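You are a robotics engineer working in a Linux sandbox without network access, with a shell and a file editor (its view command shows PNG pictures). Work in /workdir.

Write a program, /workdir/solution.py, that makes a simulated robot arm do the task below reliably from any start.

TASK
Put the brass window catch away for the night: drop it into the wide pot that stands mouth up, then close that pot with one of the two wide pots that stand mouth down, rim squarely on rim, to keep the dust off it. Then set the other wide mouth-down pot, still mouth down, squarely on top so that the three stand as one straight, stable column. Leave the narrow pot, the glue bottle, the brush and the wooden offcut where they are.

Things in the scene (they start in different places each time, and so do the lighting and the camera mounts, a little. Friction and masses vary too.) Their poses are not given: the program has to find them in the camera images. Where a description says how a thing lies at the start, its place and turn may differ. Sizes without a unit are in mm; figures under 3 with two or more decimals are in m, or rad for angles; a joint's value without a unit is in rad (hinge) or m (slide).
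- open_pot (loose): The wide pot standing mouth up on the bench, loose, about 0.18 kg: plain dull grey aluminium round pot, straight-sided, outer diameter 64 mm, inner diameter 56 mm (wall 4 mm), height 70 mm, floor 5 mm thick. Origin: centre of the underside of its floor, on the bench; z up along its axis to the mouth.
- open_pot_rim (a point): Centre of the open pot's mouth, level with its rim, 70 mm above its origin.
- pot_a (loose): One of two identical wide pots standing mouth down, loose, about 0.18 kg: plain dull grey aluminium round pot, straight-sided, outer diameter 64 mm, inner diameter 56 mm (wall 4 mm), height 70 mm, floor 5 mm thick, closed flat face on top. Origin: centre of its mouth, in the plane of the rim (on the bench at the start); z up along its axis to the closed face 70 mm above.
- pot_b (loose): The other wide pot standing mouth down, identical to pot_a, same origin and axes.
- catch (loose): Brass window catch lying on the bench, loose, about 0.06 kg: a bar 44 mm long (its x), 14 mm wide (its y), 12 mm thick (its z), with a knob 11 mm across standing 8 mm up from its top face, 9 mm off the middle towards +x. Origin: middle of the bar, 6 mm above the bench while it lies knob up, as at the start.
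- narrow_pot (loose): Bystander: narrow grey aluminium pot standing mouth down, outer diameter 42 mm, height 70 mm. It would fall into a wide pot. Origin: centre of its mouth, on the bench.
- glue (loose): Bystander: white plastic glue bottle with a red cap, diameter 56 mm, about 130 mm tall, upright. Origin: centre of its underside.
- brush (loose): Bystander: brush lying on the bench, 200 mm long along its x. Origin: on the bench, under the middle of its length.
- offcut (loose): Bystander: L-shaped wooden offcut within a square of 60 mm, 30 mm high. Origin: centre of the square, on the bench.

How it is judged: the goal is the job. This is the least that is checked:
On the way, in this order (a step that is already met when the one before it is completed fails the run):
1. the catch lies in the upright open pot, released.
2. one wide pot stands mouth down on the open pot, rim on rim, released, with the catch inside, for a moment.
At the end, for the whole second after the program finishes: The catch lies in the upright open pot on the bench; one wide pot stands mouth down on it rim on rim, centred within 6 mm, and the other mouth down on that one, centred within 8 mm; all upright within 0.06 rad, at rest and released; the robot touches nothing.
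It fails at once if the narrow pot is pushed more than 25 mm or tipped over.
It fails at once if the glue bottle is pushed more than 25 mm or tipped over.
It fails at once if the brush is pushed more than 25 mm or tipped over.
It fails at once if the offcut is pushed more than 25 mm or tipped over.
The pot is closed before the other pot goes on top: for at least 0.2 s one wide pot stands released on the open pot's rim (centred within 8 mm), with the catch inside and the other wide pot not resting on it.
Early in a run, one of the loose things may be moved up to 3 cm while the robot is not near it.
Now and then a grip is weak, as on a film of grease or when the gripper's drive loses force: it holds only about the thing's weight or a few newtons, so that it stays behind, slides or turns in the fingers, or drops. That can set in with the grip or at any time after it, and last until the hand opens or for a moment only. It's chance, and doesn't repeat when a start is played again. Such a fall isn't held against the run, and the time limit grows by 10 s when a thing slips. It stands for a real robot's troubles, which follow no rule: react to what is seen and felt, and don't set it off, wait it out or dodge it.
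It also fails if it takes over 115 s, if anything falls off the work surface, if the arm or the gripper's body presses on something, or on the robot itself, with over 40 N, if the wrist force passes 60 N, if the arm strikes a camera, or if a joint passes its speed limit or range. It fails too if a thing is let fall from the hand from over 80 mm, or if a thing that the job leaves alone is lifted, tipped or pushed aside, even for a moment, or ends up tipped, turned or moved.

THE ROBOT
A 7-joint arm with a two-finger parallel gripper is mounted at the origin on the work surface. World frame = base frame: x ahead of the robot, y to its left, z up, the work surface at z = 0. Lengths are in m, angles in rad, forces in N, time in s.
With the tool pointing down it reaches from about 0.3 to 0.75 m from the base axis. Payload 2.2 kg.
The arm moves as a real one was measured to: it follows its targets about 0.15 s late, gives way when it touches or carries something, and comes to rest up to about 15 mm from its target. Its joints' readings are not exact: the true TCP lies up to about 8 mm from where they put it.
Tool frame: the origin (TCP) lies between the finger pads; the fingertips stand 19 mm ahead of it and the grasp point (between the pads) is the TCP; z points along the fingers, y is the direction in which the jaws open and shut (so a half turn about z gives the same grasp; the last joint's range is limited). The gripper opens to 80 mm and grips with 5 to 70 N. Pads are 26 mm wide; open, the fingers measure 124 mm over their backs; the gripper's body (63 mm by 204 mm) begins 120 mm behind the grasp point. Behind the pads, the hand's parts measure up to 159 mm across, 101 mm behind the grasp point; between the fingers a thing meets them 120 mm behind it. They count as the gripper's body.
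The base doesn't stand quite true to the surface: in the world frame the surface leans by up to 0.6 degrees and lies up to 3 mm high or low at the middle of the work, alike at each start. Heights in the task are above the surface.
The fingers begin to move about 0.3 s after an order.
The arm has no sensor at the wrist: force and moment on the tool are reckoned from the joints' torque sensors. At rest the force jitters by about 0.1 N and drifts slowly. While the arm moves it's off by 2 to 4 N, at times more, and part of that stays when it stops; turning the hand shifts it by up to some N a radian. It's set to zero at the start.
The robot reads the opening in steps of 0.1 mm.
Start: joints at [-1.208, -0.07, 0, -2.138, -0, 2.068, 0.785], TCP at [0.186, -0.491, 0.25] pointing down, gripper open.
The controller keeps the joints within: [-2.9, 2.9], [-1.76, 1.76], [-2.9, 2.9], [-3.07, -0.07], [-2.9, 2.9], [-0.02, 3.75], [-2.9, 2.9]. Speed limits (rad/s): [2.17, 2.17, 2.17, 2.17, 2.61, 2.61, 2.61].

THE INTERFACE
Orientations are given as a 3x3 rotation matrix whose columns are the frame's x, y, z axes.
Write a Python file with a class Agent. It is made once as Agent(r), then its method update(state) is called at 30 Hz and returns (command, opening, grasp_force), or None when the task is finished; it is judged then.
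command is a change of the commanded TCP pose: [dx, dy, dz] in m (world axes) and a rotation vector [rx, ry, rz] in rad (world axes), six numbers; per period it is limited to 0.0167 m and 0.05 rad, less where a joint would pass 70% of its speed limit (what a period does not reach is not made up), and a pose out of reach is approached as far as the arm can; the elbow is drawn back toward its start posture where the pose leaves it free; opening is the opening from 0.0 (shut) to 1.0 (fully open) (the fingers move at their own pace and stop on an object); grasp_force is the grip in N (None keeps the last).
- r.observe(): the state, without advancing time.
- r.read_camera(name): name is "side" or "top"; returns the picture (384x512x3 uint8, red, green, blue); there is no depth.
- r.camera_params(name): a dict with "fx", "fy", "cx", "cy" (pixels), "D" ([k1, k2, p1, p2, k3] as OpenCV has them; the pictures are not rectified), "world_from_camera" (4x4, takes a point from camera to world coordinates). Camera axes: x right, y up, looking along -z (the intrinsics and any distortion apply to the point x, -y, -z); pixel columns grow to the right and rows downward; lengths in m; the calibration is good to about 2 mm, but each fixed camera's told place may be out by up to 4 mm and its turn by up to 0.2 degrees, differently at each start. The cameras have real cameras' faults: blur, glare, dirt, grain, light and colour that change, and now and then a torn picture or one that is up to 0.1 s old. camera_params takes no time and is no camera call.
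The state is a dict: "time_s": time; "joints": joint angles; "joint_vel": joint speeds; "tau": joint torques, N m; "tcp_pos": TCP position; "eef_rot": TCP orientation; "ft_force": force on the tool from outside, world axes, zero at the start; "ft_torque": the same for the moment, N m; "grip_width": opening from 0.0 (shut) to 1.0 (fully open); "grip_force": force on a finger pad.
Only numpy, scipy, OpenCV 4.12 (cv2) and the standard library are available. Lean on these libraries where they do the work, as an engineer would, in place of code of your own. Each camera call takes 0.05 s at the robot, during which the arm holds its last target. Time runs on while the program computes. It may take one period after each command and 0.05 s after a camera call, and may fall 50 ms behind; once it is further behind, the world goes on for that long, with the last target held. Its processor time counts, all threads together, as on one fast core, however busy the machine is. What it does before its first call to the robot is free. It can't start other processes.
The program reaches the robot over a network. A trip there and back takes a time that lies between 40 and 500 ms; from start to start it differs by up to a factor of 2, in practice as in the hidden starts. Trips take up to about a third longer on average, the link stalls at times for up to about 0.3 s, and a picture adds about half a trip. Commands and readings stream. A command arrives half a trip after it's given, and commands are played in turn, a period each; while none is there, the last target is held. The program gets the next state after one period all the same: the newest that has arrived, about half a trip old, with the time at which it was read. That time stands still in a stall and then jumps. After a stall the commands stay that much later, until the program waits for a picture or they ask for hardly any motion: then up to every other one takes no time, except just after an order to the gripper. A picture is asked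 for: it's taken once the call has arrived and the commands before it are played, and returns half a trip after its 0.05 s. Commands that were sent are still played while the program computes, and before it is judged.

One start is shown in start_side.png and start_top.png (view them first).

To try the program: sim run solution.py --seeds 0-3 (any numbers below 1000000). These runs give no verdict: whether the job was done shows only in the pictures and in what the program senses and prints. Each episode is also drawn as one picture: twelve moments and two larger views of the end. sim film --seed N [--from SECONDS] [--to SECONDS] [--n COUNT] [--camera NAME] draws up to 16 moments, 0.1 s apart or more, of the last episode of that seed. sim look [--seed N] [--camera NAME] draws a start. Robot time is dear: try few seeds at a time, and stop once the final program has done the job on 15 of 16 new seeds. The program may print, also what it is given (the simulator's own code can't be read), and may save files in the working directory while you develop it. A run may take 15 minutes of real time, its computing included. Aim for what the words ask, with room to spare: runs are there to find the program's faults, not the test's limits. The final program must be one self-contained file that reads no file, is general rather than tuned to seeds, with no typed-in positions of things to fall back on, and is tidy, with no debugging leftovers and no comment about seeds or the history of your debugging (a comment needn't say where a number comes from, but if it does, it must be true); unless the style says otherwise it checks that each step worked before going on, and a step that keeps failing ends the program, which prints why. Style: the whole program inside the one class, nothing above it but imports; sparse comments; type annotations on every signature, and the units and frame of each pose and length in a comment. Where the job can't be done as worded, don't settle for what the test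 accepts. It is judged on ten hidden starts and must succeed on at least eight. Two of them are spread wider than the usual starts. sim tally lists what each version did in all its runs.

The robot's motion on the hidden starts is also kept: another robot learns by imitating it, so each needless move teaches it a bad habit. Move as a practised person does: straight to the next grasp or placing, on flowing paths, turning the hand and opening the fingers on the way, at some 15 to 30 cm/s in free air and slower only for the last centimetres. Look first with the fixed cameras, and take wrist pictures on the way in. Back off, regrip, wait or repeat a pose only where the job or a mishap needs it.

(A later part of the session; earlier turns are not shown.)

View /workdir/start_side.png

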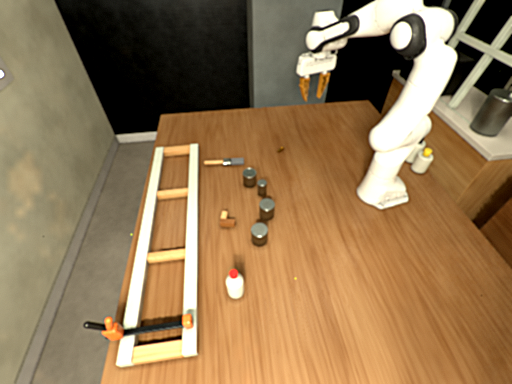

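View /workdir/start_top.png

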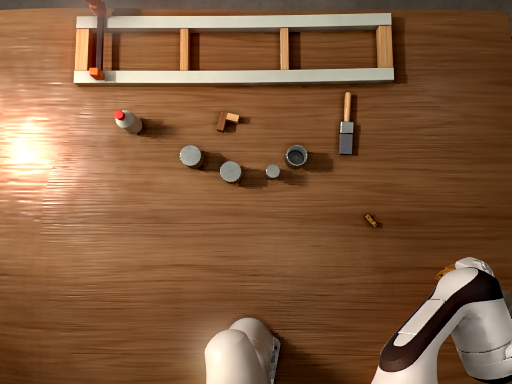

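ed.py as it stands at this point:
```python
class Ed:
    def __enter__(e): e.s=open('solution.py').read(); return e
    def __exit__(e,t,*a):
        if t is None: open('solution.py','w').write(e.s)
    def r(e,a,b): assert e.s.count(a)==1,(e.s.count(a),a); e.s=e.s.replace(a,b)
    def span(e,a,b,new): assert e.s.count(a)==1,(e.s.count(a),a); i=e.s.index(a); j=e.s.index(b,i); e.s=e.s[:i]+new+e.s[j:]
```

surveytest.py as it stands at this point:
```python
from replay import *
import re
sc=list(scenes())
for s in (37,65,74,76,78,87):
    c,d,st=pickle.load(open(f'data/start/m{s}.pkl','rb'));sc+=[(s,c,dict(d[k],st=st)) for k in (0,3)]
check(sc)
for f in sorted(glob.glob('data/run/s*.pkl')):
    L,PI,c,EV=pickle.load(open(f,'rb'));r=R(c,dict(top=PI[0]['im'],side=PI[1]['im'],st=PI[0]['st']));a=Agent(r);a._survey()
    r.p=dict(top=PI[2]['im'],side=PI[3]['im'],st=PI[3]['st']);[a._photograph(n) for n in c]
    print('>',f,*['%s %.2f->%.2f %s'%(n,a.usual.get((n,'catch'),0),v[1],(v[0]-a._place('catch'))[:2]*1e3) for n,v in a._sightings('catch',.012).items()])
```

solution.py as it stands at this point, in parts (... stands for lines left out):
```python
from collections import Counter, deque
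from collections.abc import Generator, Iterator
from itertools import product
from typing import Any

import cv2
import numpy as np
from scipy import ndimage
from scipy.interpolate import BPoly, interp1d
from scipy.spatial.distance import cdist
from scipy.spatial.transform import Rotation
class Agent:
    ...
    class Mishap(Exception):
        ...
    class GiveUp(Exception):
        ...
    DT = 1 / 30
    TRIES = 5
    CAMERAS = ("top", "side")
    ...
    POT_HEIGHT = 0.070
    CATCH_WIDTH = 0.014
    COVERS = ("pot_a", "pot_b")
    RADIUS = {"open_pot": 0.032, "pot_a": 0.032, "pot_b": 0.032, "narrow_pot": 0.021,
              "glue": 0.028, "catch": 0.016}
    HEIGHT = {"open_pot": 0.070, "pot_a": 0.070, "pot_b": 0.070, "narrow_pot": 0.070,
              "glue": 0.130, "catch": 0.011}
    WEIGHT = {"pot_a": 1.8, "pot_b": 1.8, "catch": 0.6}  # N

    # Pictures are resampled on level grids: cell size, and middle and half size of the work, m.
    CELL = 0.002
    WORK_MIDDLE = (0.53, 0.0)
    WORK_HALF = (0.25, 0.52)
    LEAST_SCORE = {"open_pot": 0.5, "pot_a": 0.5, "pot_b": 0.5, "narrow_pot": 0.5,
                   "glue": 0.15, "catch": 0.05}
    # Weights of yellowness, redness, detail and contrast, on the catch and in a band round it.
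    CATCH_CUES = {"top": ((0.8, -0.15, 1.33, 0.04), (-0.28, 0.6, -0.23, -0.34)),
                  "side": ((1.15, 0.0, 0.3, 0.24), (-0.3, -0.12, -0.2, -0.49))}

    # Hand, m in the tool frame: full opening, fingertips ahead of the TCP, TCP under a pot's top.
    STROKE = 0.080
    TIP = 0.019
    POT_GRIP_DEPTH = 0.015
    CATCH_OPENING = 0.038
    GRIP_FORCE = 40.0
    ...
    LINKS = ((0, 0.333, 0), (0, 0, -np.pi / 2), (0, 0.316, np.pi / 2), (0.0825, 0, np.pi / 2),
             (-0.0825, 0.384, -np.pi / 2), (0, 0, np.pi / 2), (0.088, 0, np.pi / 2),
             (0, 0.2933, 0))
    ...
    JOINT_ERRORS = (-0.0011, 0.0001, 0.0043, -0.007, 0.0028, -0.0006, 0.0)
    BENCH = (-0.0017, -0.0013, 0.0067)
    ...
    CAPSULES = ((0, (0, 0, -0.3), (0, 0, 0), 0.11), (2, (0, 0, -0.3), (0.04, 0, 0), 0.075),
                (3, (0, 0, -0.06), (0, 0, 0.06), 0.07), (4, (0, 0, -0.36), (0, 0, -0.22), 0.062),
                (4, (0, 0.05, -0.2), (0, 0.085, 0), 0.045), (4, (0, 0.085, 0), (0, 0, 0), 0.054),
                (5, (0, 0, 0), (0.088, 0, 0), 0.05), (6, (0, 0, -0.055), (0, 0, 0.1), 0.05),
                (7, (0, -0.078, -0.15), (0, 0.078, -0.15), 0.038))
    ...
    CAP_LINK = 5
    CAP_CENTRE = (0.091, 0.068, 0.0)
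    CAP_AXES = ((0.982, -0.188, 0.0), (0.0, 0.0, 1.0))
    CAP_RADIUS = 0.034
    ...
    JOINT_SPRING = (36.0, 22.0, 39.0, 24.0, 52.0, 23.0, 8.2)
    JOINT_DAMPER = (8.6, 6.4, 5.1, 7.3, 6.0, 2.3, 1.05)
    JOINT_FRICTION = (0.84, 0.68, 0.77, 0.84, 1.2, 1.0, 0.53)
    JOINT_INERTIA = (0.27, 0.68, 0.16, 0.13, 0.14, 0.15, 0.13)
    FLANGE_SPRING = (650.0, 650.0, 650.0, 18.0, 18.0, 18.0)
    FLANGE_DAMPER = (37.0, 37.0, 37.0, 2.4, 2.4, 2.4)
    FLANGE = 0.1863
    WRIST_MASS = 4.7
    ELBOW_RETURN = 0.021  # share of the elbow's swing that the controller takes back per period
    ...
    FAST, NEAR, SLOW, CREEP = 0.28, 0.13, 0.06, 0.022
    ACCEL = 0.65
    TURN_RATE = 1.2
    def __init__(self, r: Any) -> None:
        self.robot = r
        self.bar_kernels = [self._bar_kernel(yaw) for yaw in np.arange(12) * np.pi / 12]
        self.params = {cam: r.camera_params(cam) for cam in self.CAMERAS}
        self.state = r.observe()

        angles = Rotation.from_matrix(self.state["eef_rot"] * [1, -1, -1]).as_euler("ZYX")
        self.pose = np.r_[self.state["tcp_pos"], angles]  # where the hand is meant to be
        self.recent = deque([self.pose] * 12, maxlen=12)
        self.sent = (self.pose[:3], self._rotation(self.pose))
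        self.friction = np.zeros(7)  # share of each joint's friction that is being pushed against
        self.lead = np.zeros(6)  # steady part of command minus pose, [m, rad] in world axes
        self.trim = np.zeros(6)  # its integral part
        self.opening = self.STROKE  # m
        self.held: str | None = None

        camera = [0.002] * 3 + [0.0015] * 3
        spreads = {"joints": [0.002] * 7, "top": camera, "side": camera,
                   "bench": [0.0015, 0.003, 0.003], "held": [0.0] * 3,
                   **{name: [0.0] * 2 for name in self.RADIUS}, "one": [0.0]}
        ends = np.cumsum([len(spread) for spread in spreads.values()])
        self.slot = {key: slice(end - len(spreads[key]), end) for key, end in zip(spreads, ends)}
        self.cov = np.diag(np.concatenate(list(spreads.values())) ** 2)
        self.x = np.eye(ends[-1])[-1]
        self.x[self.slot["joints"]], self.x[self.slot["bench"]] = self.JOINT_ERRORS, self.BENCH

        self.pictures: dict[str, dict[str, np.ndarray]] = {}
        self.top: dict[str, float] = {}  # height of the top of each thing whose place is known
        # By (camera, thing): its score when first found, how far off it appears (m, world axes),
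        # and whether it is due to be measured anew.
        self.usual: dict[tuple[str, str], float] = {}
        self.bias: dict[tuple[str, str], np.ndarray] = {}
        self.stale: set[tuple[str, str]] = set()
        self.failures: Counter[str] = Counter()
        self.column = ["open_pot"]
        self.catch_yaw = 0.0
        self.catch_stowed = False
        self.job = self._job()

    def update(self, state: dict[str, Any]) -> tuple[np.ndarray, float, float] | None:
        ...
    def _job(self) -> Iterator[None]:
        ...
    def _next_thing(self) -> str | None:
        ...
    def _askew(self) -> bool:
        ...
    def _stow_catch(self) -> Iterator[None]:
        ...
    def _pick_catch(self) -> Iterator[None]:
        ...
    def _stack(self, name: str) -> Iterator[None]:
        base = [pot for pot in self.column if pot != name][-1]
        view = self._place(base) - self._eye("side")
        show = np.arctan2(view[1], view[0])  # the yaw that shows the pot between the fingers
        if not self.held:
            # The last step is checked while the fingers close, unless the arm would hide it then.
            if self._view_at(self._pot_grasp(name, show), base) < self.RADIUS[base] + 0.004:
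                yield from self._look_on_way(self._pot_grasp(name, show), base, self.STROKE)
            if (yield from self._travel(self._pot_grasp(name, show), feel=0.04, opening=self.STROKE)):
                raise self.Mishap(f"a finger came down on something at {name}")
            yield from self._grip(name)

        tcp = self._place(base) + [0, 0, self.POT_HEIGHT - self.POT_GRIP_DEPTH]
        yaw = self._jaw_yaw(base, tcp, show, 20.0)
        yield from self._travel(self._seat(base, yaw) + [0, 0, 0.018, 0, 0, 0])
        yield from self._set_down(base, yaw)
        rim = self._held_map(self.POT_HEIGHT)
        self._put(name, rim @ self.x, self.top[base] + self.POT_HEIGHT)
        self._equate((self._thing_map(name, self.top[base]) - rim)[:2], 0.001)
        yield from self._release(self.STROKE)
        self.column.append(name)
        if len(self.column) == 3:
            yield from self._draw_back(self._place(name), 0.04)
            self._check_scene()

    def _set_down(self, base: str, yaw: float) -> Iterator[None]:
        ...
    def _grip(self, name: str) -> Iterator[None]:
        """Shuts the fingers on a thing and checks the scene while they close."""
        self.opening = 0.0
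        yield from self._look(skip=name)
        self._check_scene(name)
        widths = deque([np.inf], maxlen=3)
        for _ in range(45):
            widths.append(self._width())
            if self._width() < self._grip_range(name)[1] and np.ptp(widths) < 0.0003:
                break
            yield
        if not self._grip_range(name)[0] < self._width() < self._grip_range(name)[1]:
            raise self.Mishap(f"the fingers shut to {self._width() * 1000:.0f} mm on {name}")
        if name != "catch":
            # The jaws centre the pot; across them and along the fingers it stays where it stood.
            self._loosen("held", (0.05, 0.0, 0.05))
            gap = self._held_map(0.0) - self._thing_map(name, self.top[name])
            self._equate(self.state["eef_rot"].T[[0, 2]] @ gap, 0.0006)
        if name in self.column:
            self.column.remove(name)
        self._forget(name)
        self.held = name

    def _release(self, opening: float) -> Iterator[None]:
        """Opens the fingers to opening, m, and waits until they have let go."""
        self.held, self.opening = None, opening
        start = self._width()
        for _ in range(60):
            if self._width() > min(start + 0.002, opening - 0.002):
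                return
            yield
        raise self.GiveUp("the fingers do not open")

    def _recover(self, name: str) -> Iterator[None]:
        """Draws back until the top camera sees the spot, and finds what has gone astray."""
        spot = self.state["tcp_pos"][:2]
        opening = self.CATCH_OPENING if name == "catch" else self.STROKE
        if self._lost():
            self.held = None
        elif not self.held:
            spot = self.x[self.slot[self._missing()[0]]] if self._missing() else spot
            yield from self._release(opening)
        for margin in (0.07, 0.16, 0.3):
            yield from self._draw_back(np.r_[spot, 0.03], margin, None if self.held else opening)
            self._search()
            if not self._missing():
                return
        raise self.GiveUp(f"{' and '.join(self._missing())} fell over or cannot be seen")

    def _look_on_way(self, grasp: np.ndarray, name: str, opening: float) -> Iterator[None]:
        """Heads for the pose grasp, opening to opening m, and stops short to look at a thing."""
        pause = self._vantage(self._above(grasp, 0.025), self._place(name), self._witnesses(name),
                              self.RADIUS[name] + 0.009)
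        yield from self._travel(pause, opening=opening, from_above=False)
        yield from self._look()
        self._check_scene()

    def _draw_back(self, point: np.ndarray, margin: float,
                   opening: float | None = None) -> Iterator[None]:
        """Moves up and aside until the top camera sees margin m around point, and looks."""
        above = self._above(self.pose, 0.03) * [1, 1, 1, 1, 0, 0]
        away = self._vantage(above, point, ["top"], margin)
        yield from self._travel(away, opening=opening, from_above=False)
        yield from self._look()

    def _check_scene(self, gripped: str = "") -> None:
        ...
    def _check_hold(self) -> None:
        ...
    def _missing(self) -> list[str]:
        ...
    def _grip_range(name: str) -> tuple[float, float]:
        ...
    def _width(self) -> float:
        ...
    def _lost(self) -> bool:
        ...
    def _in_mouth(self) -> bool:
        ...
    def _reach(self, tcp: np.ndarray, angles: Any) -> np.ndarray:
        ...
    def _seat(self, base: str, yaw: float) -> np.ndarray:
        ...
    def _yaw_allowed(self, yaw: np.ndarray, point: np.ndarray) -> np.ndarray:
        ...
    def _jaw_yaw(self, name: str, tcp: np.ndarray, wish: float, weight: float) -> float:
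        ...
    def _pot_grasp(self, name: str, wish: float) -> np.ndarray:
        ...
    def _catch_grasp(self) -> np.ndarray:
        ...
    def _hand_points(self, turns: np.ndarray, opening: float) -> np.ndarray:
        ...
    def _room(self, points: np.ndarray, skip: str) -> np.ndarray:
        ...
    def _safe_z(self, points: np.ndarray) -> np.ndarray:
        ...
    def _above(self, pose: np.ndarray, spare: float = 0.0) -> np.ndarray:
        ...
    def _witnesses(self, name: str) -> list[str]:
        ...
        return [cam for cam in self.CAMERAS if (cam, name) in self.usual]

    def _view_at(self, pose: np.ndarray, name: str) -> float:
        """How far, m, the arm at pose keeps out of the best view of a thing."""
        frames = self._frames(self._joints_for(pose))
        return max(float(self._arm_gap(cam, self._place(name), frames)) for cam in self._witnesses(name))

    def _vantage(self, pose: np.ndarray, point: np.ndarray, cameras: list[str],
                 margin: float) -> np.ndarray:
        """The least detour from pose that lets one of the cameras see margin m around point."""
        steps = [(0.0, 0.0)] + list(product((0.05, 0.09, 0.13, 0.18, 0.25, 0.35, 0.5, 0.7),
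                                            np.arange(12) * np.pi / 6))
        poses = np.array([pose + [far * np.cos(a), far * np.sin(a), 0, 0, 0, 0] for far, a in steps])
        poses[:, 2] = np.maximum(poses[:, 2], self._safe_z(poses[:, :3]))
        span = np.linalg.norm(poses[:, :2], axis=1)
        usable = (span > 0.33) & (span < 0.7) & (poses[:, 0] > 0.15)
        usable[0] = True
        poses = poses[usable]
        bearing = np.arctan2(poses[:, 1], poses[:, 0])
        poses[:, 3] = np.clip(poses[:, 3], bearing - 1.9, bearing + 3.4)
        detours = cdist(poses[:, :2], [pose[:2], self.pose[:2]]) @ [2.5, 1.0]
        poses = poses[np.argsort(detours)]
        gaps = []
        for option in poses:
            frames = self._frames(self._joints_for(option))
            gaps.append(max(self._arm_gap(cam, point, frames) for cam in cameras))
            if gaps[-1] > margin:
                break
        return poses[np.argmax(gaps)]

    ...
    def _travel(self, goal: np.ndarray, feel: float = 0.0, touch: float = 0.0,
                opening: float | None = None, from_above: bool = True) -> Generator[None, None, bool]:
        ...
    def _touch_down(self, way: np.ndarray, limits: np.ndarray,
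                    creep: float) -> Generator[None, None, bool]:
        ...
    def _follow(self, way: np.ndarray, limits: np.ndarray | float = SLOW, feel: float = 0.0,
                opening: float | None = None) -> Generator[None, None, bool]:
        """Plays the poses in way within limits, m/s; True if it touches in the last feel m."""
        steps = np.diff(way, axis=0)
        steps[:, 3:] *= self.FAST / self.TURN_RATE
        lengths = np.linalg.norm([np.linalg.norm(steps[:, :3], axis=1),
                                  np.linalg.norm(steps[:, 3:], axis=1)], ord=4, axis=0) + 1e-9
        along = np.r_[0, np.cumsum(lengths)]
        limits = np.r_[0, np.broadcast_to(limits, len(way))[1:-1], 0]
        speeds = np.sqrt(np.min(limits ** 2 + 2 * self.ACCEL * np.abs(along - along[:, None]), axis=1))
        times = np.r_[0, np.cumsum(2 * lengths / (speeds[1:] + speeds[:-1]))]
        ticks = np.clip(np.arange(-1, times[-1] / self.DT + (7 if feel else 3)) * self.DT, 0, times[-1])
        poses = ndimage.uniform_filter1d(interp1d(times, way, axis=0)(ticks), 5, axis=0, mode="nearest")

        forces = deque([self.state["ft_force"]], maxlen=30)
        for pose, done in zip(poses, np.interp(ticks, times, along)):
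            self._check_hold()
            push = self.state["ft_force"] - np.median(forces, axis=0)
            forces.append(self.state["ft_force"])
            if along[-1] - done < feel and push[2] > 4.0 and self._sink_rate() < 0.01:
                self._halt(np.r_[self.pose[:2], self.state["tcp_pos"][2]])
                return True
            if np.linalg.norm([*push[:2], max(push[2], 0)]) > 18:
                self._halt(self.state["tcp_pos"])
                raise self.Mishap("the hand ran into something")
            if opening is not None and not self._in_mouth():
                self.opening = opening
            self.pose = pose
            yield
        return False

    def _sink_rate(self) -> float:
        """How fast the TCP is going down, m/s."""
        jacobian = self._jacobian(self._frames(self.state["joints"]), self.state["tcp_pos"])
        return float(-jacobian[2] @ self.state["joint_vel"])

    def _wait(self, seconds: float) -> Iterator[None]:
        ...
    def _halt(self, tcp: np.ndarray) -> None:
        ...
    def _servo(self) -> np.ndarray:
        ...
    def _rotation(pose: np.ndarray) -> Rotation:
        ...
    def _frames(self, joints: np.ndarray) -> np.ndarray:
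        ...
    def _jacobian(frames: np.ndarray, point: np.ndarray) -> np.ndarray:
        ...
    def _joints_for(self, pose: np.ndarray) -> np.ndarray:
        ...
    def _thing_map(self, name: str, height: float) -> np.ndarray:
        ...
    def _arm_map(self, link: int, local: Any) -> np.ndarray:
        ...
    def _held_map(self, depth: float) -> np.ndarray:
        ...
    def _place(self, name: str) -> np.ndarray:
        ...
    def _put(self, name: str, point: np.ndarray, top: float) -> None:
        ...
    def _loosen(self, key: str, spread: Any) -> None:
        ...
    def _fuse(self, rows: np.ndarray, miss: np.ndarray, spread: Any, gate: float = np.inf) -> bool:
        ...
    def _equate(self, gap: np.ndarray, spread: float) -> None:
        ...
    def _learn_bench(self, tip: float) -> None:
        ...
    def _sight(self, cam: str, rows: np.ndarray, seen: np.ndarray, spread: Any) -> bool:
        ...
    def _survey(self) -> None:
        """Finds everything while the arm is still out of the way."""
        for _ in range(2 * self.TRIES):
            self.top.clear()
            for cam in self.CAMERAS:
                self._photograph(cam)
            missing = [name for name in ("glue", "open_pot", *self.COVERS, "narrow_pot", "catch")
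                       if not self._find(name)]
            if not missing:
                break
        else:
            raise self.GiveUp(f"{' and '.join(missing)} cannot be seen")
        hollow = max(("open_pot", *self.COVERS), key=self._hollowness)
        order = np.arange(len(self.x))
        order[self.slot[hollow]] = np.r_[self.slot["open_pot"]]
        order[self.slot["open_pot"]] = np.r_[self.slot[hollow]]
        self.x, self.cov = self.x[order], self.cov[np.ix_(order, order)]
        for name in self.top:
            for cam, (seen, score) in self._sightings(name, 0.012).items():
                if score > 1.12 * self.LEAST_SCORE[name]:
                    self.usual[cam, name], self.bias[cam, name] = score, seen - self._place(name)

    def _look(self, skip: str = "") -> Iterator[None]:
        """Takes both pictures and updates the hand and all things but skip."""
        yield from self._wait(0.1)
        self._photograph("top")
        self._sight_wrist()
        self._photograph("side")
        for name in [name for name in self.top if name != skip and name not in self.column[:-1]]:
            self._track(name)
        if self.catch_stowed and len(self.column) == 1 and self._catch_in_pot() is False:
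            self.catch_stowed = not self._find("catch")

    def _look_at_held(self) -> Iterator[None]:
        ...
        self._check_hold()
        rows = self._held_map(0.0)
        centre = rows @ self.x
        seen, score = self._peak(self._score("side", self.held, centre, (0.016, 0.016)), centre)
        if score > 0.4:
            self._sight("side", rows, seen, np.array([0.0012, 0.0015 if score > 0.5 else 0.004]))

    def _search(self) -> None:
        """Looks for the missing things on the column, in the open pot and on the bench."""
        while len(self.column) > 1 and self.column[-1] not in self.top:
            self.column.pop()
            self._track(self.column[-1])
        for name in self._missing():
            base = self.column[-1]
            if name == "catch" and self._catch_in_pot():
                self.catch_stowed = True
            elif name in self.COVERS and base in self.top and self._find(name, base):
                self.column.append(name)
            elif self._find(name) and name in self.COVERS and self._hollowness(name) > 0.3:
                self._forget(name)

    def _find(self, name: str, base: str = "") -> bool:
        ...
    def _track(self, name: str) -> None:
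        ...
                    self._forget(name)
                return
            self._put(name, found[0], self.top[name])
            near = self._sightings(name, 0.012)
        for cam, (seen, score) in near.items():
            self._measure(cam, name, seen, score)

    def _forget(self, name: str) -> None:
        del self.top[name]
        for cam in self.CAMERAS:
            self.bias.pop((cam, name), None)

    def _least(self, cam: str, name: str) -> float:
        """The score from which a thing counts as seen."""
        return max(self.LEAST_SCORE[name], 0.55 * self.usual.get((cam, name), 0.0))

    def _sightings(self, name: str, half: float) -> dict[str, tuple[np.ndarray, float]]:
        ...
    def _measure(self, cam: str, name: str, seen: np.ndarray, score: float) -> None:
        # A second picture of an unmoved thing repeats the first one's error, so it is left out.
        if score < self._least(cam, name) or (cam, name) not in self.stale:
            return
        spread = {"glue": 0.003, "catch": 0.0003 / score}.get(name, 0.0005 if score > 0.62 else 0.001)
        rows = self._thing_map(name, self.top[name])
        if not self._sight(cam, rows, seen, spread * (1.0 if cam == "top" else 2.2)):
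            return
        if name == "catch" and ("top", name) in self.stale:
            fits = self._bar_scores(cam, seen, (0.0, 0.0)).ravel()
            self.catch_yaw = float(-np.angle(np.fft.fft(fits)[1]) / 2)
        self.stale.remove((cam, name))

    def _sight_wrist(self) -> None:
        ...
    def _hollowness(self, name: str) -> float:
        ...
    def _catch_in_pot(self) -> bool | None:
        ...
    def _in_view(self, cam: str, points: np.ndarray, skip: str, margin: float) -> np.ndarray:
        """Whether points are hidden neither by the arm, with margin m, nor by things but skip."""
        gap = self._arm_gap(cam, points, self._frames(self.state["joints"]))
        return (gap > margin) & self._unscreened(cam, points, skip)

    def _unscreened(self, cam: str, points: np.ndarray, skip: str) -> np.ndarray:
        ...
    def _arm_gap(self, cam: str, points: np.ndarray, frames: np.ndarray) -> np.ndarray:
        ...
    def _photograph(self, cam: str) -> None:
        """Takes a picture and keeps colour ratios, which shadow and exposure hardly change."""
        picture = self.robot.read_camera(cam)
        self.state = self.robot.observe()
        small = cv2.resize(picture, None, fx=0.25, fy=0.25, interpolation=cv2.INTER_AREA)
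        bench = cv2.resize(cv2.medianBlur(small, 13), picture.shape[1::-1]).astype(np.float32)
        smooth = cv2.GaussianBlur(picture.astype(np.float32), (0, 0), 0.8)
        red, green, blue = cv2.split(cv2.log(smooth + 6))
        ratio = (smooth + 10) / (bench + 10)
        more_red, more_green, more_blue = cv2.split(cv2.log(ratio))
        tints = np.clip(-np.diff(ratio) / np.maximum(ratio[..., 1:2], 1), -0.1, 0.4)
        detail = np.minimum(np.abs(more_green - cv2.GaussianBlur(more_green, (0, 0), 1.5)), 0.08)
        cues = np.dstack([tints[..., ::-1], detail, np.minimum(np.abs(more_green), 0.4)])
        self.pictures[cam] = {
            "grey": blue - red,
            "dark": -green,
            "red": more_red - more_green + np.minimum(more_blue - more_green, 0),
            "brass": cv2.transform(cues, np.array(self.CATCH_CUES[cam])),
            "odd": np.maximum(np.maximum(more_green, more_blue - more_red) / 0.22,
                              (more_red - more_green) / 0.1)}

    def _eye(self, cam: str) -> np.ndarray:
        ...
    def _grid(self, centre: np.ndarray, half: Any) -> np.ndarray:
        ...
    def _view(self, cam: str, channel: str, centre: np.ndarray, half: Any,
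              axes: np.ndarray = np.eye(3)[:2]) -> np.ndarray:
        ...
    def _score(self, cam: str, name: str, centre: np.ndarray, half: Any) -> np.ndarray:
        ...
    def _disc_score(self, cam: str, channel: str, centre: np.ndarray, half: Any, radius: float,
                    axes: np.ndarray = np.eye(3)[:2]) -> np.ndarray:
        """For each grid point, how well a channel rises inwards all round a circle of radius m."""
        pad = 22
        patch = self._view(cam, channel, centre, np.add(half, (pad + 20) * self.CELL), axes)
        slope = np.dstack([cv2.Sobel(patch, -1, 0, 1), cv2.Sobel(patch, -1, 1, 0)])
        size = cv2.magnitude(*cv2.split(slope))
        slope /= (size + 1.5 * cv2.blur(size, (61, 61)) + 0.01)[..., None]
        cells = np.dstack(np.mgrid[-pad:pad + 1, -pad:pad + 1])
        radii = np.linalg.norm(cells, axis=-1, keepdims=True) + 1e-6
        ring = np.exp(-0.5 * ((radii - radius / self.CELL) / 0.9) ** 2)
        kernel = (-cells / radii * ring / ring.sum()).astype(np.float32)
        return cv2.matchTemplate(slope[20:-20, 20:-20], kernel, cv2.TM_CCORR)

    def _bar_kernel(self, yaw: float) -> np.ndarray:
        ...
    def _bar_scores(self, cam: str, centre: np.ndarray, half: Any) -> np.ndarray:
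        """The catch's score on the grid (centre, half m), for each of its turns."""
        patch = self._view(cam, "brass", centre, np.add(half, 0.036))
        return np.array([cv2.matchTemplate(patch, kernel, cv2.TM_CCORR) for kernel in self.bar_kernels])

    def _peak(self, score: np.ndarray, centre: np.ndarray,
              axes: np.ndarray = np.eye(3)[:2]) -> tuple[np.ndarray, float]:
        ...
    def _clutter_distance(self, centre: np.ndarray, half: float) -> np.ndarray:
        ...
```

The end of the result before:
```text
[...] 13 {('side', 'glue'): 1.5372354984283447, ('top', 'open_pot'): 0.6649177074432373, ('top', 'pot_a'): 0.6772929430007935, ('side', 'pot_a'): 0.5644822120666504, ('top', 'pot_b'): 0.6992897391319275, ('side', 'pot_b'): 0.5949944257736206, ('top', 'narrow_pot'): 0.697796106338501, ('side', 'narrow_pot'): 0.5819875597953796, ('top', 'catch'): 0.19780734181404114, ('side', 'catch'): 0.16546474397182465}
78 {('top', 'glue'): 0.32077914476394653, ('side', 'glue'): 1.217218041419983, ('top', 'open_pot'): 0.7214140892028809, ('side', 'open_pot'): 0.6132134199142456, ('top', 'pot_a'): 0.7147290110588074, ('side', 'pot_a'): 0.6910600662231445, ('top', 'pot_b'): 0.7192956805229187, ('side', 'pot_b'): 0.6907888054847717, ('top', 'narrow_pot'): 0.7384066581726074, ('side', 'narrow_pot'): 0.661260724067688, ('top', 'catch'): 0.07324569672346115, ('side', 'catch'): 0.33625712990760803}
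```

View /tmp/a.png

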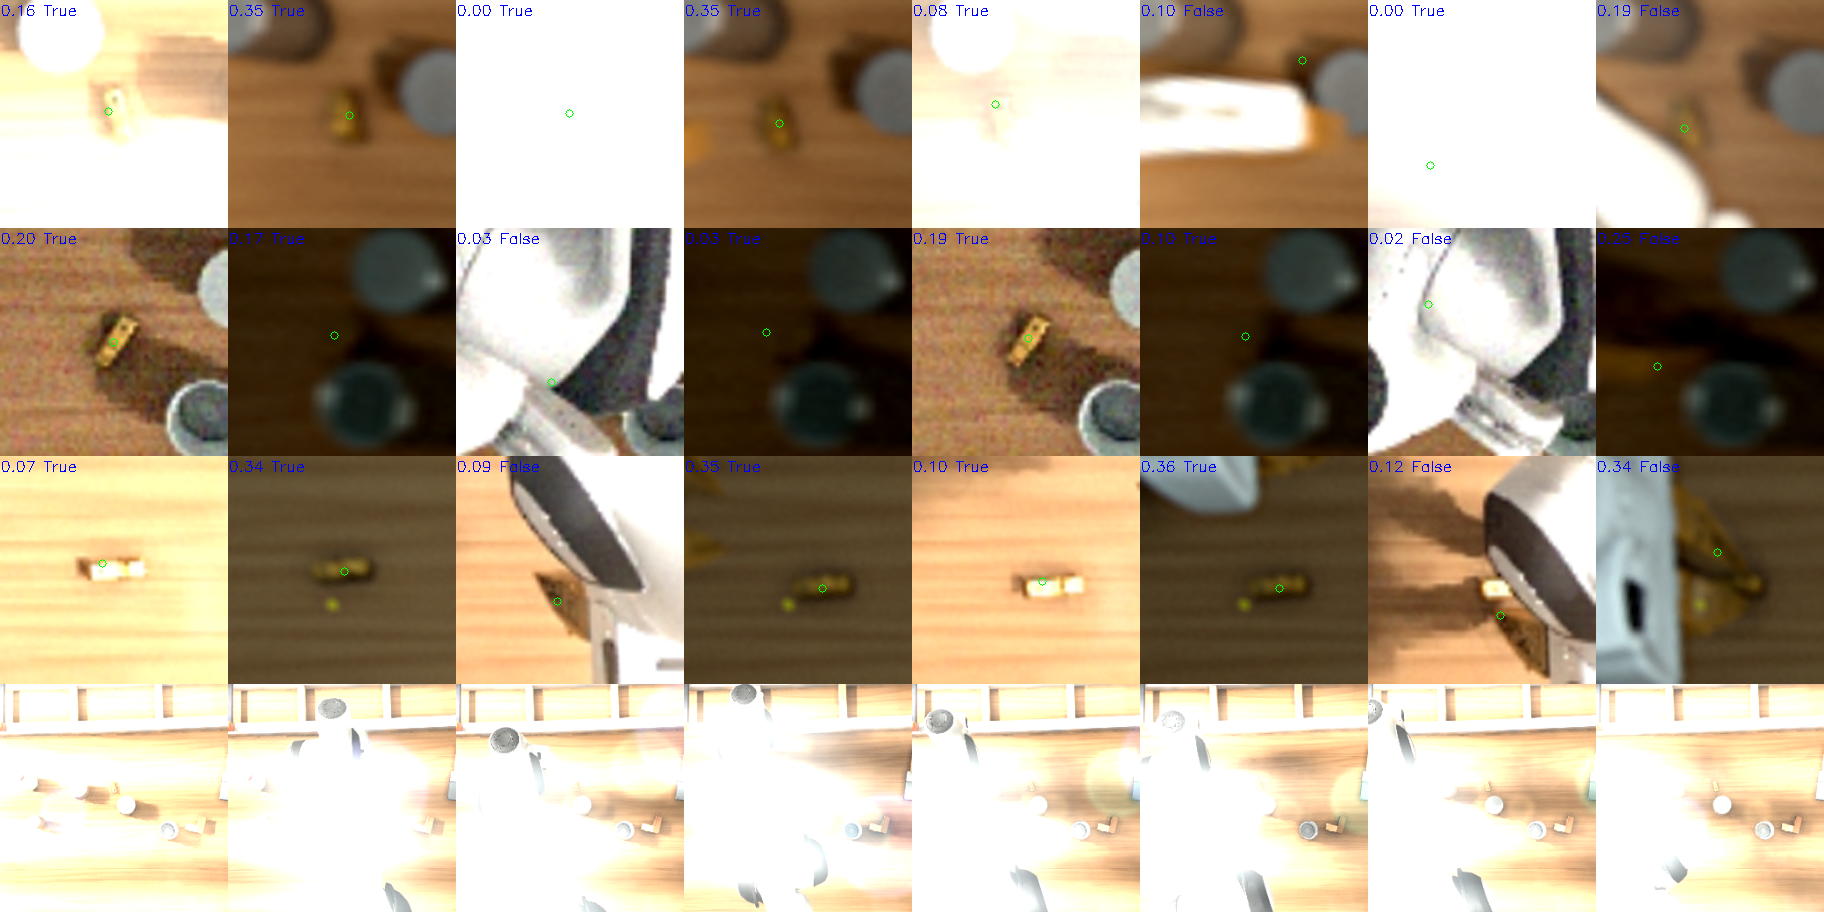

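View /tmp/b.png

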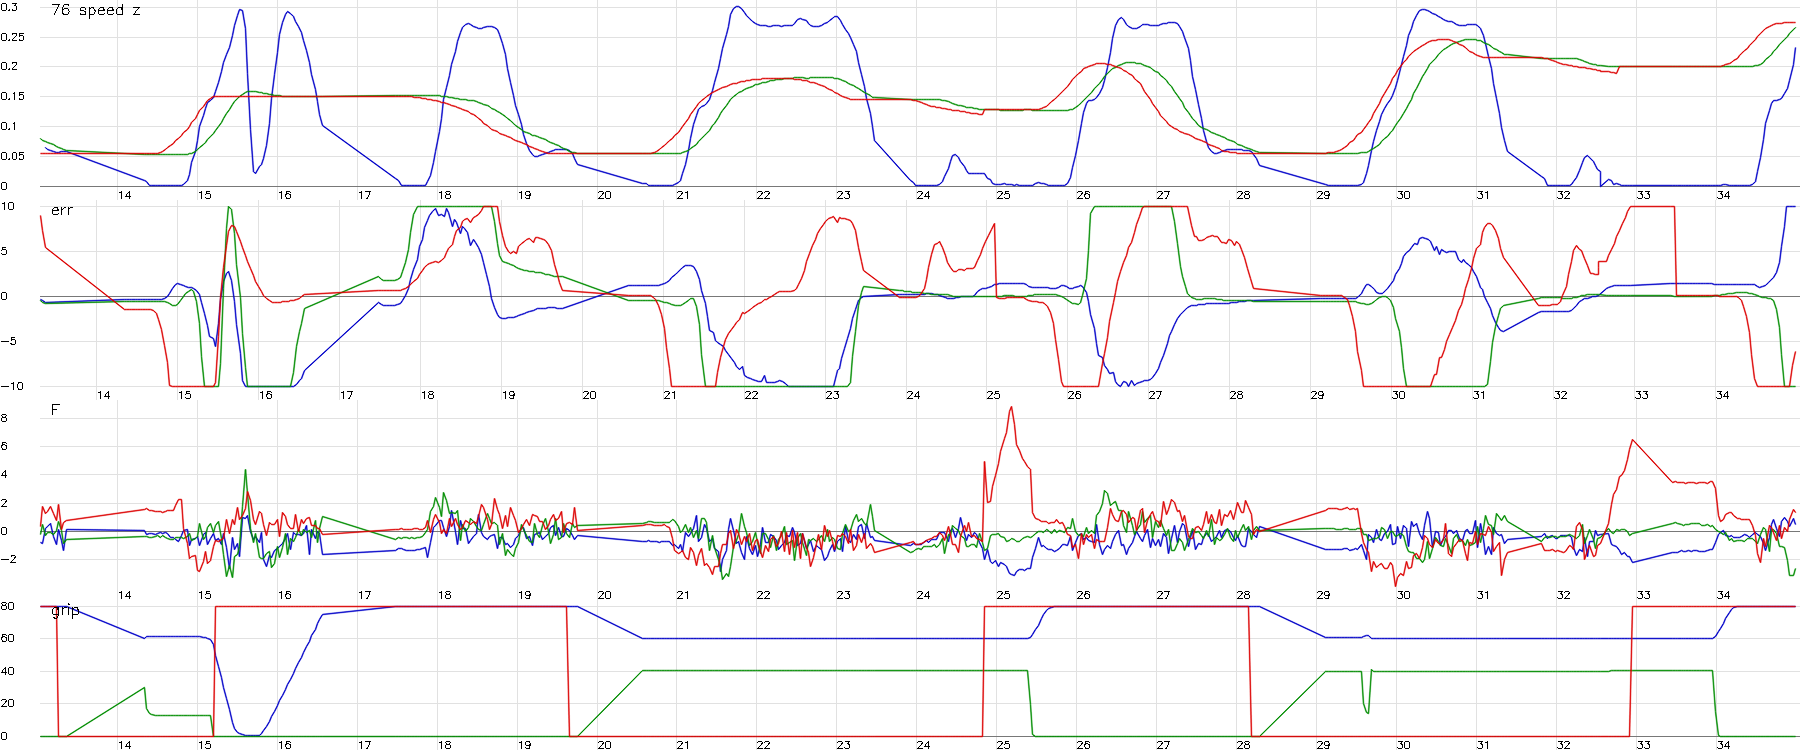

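```bash
cd /workdir; python3 - <<'E'
from ed import Ed
with Ed() as e:
    e.span("    LEAST_SCORE =","    # Weights",'''    # Scores from which a thing counts as seen; pots share one.
    POT_SCORE = 0.5
    LEAST_SCORE = {("top", "glue"): 0.2, ("side", "glue"): 0.2,
                   ("top", "catch"): 0.12, ("side", "catch"): 0.19}
''')
    e.r("if score > 1.12 * self.LEAST_SCORE[name]:","if score > 1.12 * self._least(cam, name):")
    e.r("max(self.LEAST_SCORE[name], 0.55 * self.usual.get((cam, name), 0.0))","max(self.LEAST_SCORE.get((cam, name), self.POT_SCORE), 0.6 * self.usual.get((cam, name), 0))")
    e.span("    def _search(","    def _forget",'''    def _search(self, spot: np.ndarray, reach: float) -> None:
        """Looks for missing things on the column, in the open pot and within reach m of spot."""
        while len(self.column) > 1 and self.column[-1] not in self.top:
            self.column.pop()
            self._track(self.column[-1])
        for name in self._missing():
            base = self.column[-1]
            if name == "catch" and self._catch_in_pot():
                self.catch_stowed = True
            elif name in self.COVERS and base in self.top and self._find(name, self._place(base), 0.03, base):
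                self.column.append(name)
            elif self._find(name, spot, reach) and name in self.COVERS and self._hollowness(name) > 0.3:
                self._forget(name)

    def _find(self, name: str, spot: Any = WORK_MIDDLE, reach: float = np.inf, base: str = "") -> bool:
        """Searches for a thing within reach m of the point spot, on the bench or on the pot base."""
        top = self.HEIGHT[name] + self.top.get(base, 0.0)
        centre = np.r_[self.WORK_MIDDLE, top]
        points = self._grid(centre, self.WORK_HALF)[::3, ::3]
        scores = np.array([cv2.dilate(self._score(cam, name, centre, self.WORK_HALF), np.ones((7, 7)))
                           for cam in self.CAMERAS])[:, ::3, ::3]
        least = np.array([[self._least(cam, name)] for cam in self.CAMERAS])
        likely = np.any(scores > least[..., None], axis=0)
        likely &= np.linalg.norm(points[..., :2] - spot[:2], axis=-1) < reach
        for other in self.top.keys() - set(self.column if base else ()):
            apart = np.linalg.norm(points[..., :2] - self.x[self.slot[other]], axis=-1)
            likely &= apart > self.RADIUS[name] + self.RADIUS[other] - 0.012
        points, scores = points[likely], scores[:, likely]
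        in_view = np.array([self._in_view(cam, points, name, 0.015) for cam in self.CAMERAS])
        by_top, by_side = in_view & (scores > least)
        shown = by_side if base else by_top | by_side
        if ("top", name) in self.usual:
            shown &= by_top | ~in_view[0]
        if not shown.any():
            return False
        total = [2.5 if name == "catch" else 1.5, 1.0] @ np.where(in_view, scores, least - 0.07)
        self._put(name, points[shown][np.argmax(total[shown])], top)
        for cam, (seen, score) in self._sightings(name, 0.016).items():
            self._measure(cam, name, seen, score)
        return True

    def _track(self, name: str) -> None:
        """Follows a thing that may have been moved, and forgets it if it has plainly gone."""
        near, place = self._sightings(name, 0.012), self._place(name)
        cameras = [cam for cam in near if (cam, name) in self.usual]
        slack = {"top": 0.003, "side": 0.008 if name == "catch" else 0.005}
        unmoved = [near[cam][1] > self._least(cam, name)
                   and np.linalg.norm(near[cam][0] - place) < slack[cam] for cam in cameras]
        if cameras and not any(unmoved):
            far = self._sightings(name, 0.042)
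            found = [far[cam][0] for cam in cameras if far[cam][1] > self._least(cam, name)
                     and self._in_view(cam, far[cam][0], name, 0.01)]
            if not found:
                if name == "catch" or ("top" in cameras and name in ("open_pot", *self.COVERS)):
                    self._forget(name)
                return
            self._put(name, found[0], self.top[name])
            near = self._sightings(name, 0.012)
        for cam, (seen, score) in near.items():
            self._measure(cam, name, seen, score)

''')
    e.r('self.catch_stowed = not self._find("catch")','self.catch_stowed = not self._find("catch", self._place("open_pot"), 0.2)')
    e.r("hidden neither by the arm, with margin m, nor by things but skip.","clear of glare, of the arm by margin m, and of all things but skip.")
    e.r("        return (gap > margin) & self._unscreened(cam, points, skip)\n",'''        cells = (points.reshape(-1, 3)[:, :2] - self.WORK_MIDDLE + self.WORK_HALF) / self.CELL
        glare = ndimage.map_coordinates(self.glare[cam], cells.T, order=0, mode="nearest")
        return (gap > margin) & (glare.reshape(gap.shape) < 230) & self._unscreened(cam, points, skip)
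''')
    e.r('''                              (more_red - more_green) / 0.1)}
''','''                              (more_red - more_green) / 0.1),
            "pale": bench[..., 2].copy()}
        self.glare[cam] = self._view(cam, "pale", np.r_[self.WORK_MIDDLE, self.POT_HEIGHT], self.WORK_HALF)
''')
    e.r("        self.top: dict","        self.glare: dict[str, np.ndarray] = {}  # the bench's blue level on a grid over the work\n        self.top: dict")
    e.r("        return cv2.matchTemplate(slope[20:-20, 20:-20], kernel, cv2.TM_CCORR)\n",'''        return self._correlate(slope[20:-20, 20:-20], kernel)

    @staticmethod
    def _correlate(patch: np.ndarray, kernel: np.ndarray) -> np.ndarray:
        return sum(cv2.matchTemplate(*pair, cv2.TM_CCORR) for pair in zip(cv2.split(patch), cv2.split(kernel)))
''')
    e.r("cv2.matchTemplate(patch, kernel, cv2.TM_CCORR) for kernel in self.bar","self._correlate(patch, kernel) for kernel in self.bar")
    e.r("            fits = self._bar_scores(cam, seen, (0.0, 0.0))","            fits = self._bar_scores(cam, seen + self.bias.get((cam, name), 0), (0.0, 0.0))")
    # recovery
    e.span("    def _recover(","    def _look_on_way",'''    def _recover(self, name: str) -> Iterator[None]:
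        """Draws back, ever further, until the cameras find what has gone astray."""
        spot = self.state["tcp_pos"][:2]
        opening = self.CATCH_OPENING if name == "catch" else self.STROKE
        if self._lost():
            self.held = None
        elif not self.held:
            spot = self.x[self.slot[self._missing()[0]]].copy() if self._missing() else spot
            yield from self._release(opening)
        for margin, reach in ((0.06, 0.15), (0.16, 0.3), (0.3, np.inf)):
            yield from self._draw_back(np.r_[spot, 0.03], self.CAMERAS, margin, None if self.held else opening)
            self._search(spot, reach)
            if not self._missing():
                return
        raise self.GiveUp(f"{' and '.join(self._missing())} fell over or cannot be seen")

''')
    e.span("    def _draw_back(","        yield from self._travel(away",'''    def _draw_back(self, point: np.ndarray, cameras: Sequence[str], margin: float,
                   opening: float | None = None) -> Iterator[None]:
        """Moves up and aside until the cameras see margin m around point, and looks."""
        above = self._above(self.pose, 0.03) * [1, 1, 1, 1, 0, 0]
        away = self._vantage(above, point, cameras, margin, each=True)
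''')
    e.r("self._draw_back(self._place(name), 0.04)","self._draw_back(self._place(name), self._witnesses(name), 0.04)")
    e.r("import Generator, Iterator","import Generator, Iterator, Sequence")
    e.r("cameras: list[str],\n                 margin: float)","cameras: Sequence[str],\n                 margin: float, each: bool = False)")
    e.r("that lets one of the cameras see","that lets one camera, or each, see")
    e.r("            gaps.append(max(self._arm_gap(cam, point, frames) for cam in cameras))","            gaps.append((min if each else max)(self._arm_gap(cam, point, frames) for cam in cameras))")
    e.r("margin + 0.0","margin + 0.0") if 0 else None
    # weak grip
    e.span("        self.opening = 0.0\n","        if name != \"catch\":\n            # The jaws",'''        wide, self.opening = self.opening, 0.0
        yield from self._look(skip=name)
        self._check_scene(name)
        yield from self._squeeze(name)
        if self.state["grip_force"] < 0.6 * self.GRIP_FORCE:
            print(f"Gripping again: the hold on {name} is weak")
            yield from self._release(wide)
            yield from self._wait(0.2)
            yield from self._squeeze(name)
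''')
    e.r("    def _release(",'''    def _squeeze(self, name: str) -> Iterator[None]:
        """Waits until the closing fingers stand still, and checks their gap."""
        self.opening = 0.0
        least, most = self._grip_range(name)
        widths = deque([np.inf], maxlen=3)
        for _ in range(45):
            widths.append(self._width())
            if self._width() < most and np.ptp(widths) < 0.0003:
                break
            yield
        if not least < self._width() < most:
            raise self.Mishap(f"the fingers shut to {self._width() * 1000:.0f} mm on {name}")

    def _release(''')
    e.r('''        for pose, done in zip(poses, np.interp(ticks, times, along)):
            self._check_hold()
''','''        for index, (pose, done) in enumerate(zip(poses, np.interp(ticks, times, along))):
            if self._lost():
                yield from self._brake(np.vstack([self.pose, poses[index:]]))
                self._check_hold()
''')
    e.r("    def _sink_rate(",'''    def _brake(self, poses: np.ndarray) -> Iterator[None]:
        """Slows to a stop along poses, which are a period apart."""
        ticks = np.minimum(np.cumsum(np.linspace(1, 0, 9)[1:]), len(poses) - 1)
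        for pose in interp1d(np.arange(len(poses)), poses, axis=0)(ticks):
            self.pose = pose
            yield

    def _sink_rate(''')
E
cat >> surveytest.py <<'E'
d=[]
for s,c,p in sc:
    a=Agent(R(c,p));a._survey()
    if ('side','catch') in a.usual and ('top','catch') in a.usual:
        f=a._bar_scores('side',a._place('catch')+a.bias['side','catch'],(0,0)).ravel();d.append((np.degrees(-np.angle(np.fft.fft(f)[1])/2-a.catch_yaw)+90)%180-90)
    print(s,[k for k in __import__('itertools').product(a.CAMERAS,a.RADIUS) if k not in a.usual],a.bias.get(('side','catch'),np.zeros(3))*1e3)
print(np.round(d))
E
OPENBLAS_NUM_THREADS=1 python3 surveytest.py | grep -v glue: 
```

View /tmp/a.png

```text
0 0.24 0.01 hollow [ 0.42 -0.05 -0.07] grasp [0.8 0.  0. ] 0.80
1 0.23 0.01 hollow [ 0.75 -0.09 -0.  ] grasp [0.41 0.   0.  ] 0.41
4 0.23 0.02 hollow [ 1.08 -0.   -0.1 ] grasp [-2.12  0.    0.  ] 1.03
5 0.23 0.01 hollow [ 0.72 -0.08 -0.04] grasp [1.19 0.   0.  ] 1.19
7 0.22 0.01 hollow [ 0.6  -0.04 -0.06] grasp [ 0.33 -0.2   0.12] 0.33
9 0.23 0.02 hollow [ 0.47 -0.03 -0.03] grasp [-0.53  0.    0.  ] -0.53
11 0.21 0.02 hollow [ 0.13 -0.02 -0.02] grasp [-0.03  0.    0.  ] 0.17
13 0.23 0.02 hollow [ 0.63 -0.06 -0.09] grasp [-0.7   0.    0.12] -0.70
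14 0.23 0.01 hollow [ 1.23 -0.03 -0.06] grasp [0.42 0.   0.  ] 0.42
18 0.23 0.02 hollow [ 0.67 -0.02 -0.03] grasp [0.03 0.   0.  ] 0.03
20 0.23 0.02 hollow [ 0.66 -0.09 -0.06] grasp [-1.25  0.    0.  ] -1.25
21 0.23 0.02 hollow [ 0.74 -0.06 -0.04] grasp [-0.86 -0.2   0.  ] -0.86
37 0.23 0.02 hollow [ 0.8  -0.07 -0.04] grasp [-0.85  0.    0.  ] -0.85
37 0.22 0.02 hollow [ 0.79 -0.03 -0.06] grasp [-0.83  0.    0.  ] -0.83
65 0.22 0.02 hollow [ 0.87 -0.03 -0.08] grasp [-0.67  0.    0.  ] -0.67
65 0.22 0.02 hollow [ 0.93 -0.09 -0.03] grasp [-0.87  0.    0.  ] -0.87
74 0.22 0.02 hollow [ 0.8  -0.04 -0.05] grasp [0.71 0.   0.  ] 0.71
74 0.22 0.02 hollow [ 0.82 -0.04 -0.05] grasp [0.71 0.   0.  ] 0.71
76 0.22 0.02 hollow [ 0.29 -0.04 -0.04] grasp [-1.79  0.    0.  ] 1.35
76 0.22 0.02 hollow [ 0.33 -0.05 -0.05] grasp [-1.73  0.    0.  ] 1.42
78 0.22 0.01 hollow [ 0.65 -0.05 -0.04] grasp [1.65 0.   0.  ] -1.49
78 0.22 0.01 hollow [ 0.65 -0.05 -0.04] grasp [1.63 0.   0.  ] -1.51
87 0.22 0.02 hollow [ 0.83 -0.03 -0.03] grasp [-1.68  0.   -0.12] 1.26
87 0.23 0.02 hollow [ 0.81 -0.03 -0.04] grasp [-2.12  0.   -0.12] 1.02
> data/run/s0.pkl side 0.35->0.36 [ 0.02 -0.17]
> data/run/s1.pkl top 0.21->0.21 [1.06 0.27] side 0.00->0.13 [-1.58  0.94]
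> data/run/s11.pkl side 0.35->0.22 [  6.86 -12.  ]
> data/run/s13.pkl side 0.00->-0.01 [ -6.96 -12.  ]
> data/run/s2.pkl side 0.29->0.30 [-0.21 -0.06]
> data/run/s3.pkl side 0.39->0.29 [ 1.12 -6.26]
> data/run/s4.pkl top 0.29->0.28 [ 0.37 -0.08] side 0.00->-0.09 [ 9.62 11.06]
> data/run/s5.pkl side 0.29->0.30 [-0.36  0.53]
> data/run/s6.pkl side 0.28->0.30 [-0.12  0.37]
> data/run/s7.pkl top 0.25->0.27 [-0.2  0.2]
> data/run/s76.pkl side 0.27->0.28 [0.79 1.32]
> data/run/s78.pkl side 0.34->0.31 [11.57 11.23]
> data/run/s8.pkl side 0.25->0.24 [11.63  0.71]
> data/run/s9.pkl side 0.32->0.33 [0.07 0.11]
0 [] [2.36 5.16 0.  ]
1 [('side', 'pot_b'), ('side', 'catch')] [0. 0. 0.]
4 [('side', 'catch')] [0. 0. 0.]
5 [] [1.25 1.65 0.  ]
7 [('side', 'catch')] [0. 0. 0.]
9 [('top', 'pot_b'), ('top', 'glue')] [0.53 4.87 0.  ]
11 [('top', 'pot_b'), ('top', 'narrow_pot'), ('top', 'glue'), ('top', 'catch')] [-0.03 -0.01  0.  ]
13 [('top', 'glue'), ('side', 'open_pot'), ('side', 'catch')] [0. 0. 0.]
14 [('side', 'narrow_pot'), ('side', 'catch')] [0. 0. 0.]
18 [('top', 'glue')] [4.02 7.01 0.  ]
20 [('side', 'pot_b')] [-0.75  1.79  0.  ]
21 [('side', 'pot_b')] [2.24 1.05 0.  ]
37 [] [0.16 2.21 0.  ]
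37 [] [-0.15  2.53  0.  ]
65 [] [-0.93  1.04  0.  ]
65 [] [0.03 1.03 0.  ]
74 [('side', 'catch')] [0. 0. 0.]
74 [] [4.74 7.06 0.  ]
76 [('top', 'glue'), ('top', 'catch')] [0.13 0.1  0.  ]
76 [('top', 'glue')] [0.81 1.81 0.  ]
78 [('top', 'catch')] [0.04 0.04 0.  ]
78 [('top', 'catch')] [0.05 0.03 0.  ]
87 [] [0.41 5.27 0.  ]
87 [] [-1.48  4.01  0.  ]
[  7.   3. -12. -13.   3.   7.   0.  -3.   2.  12.  -5.  -4.  -6.   8.]
```

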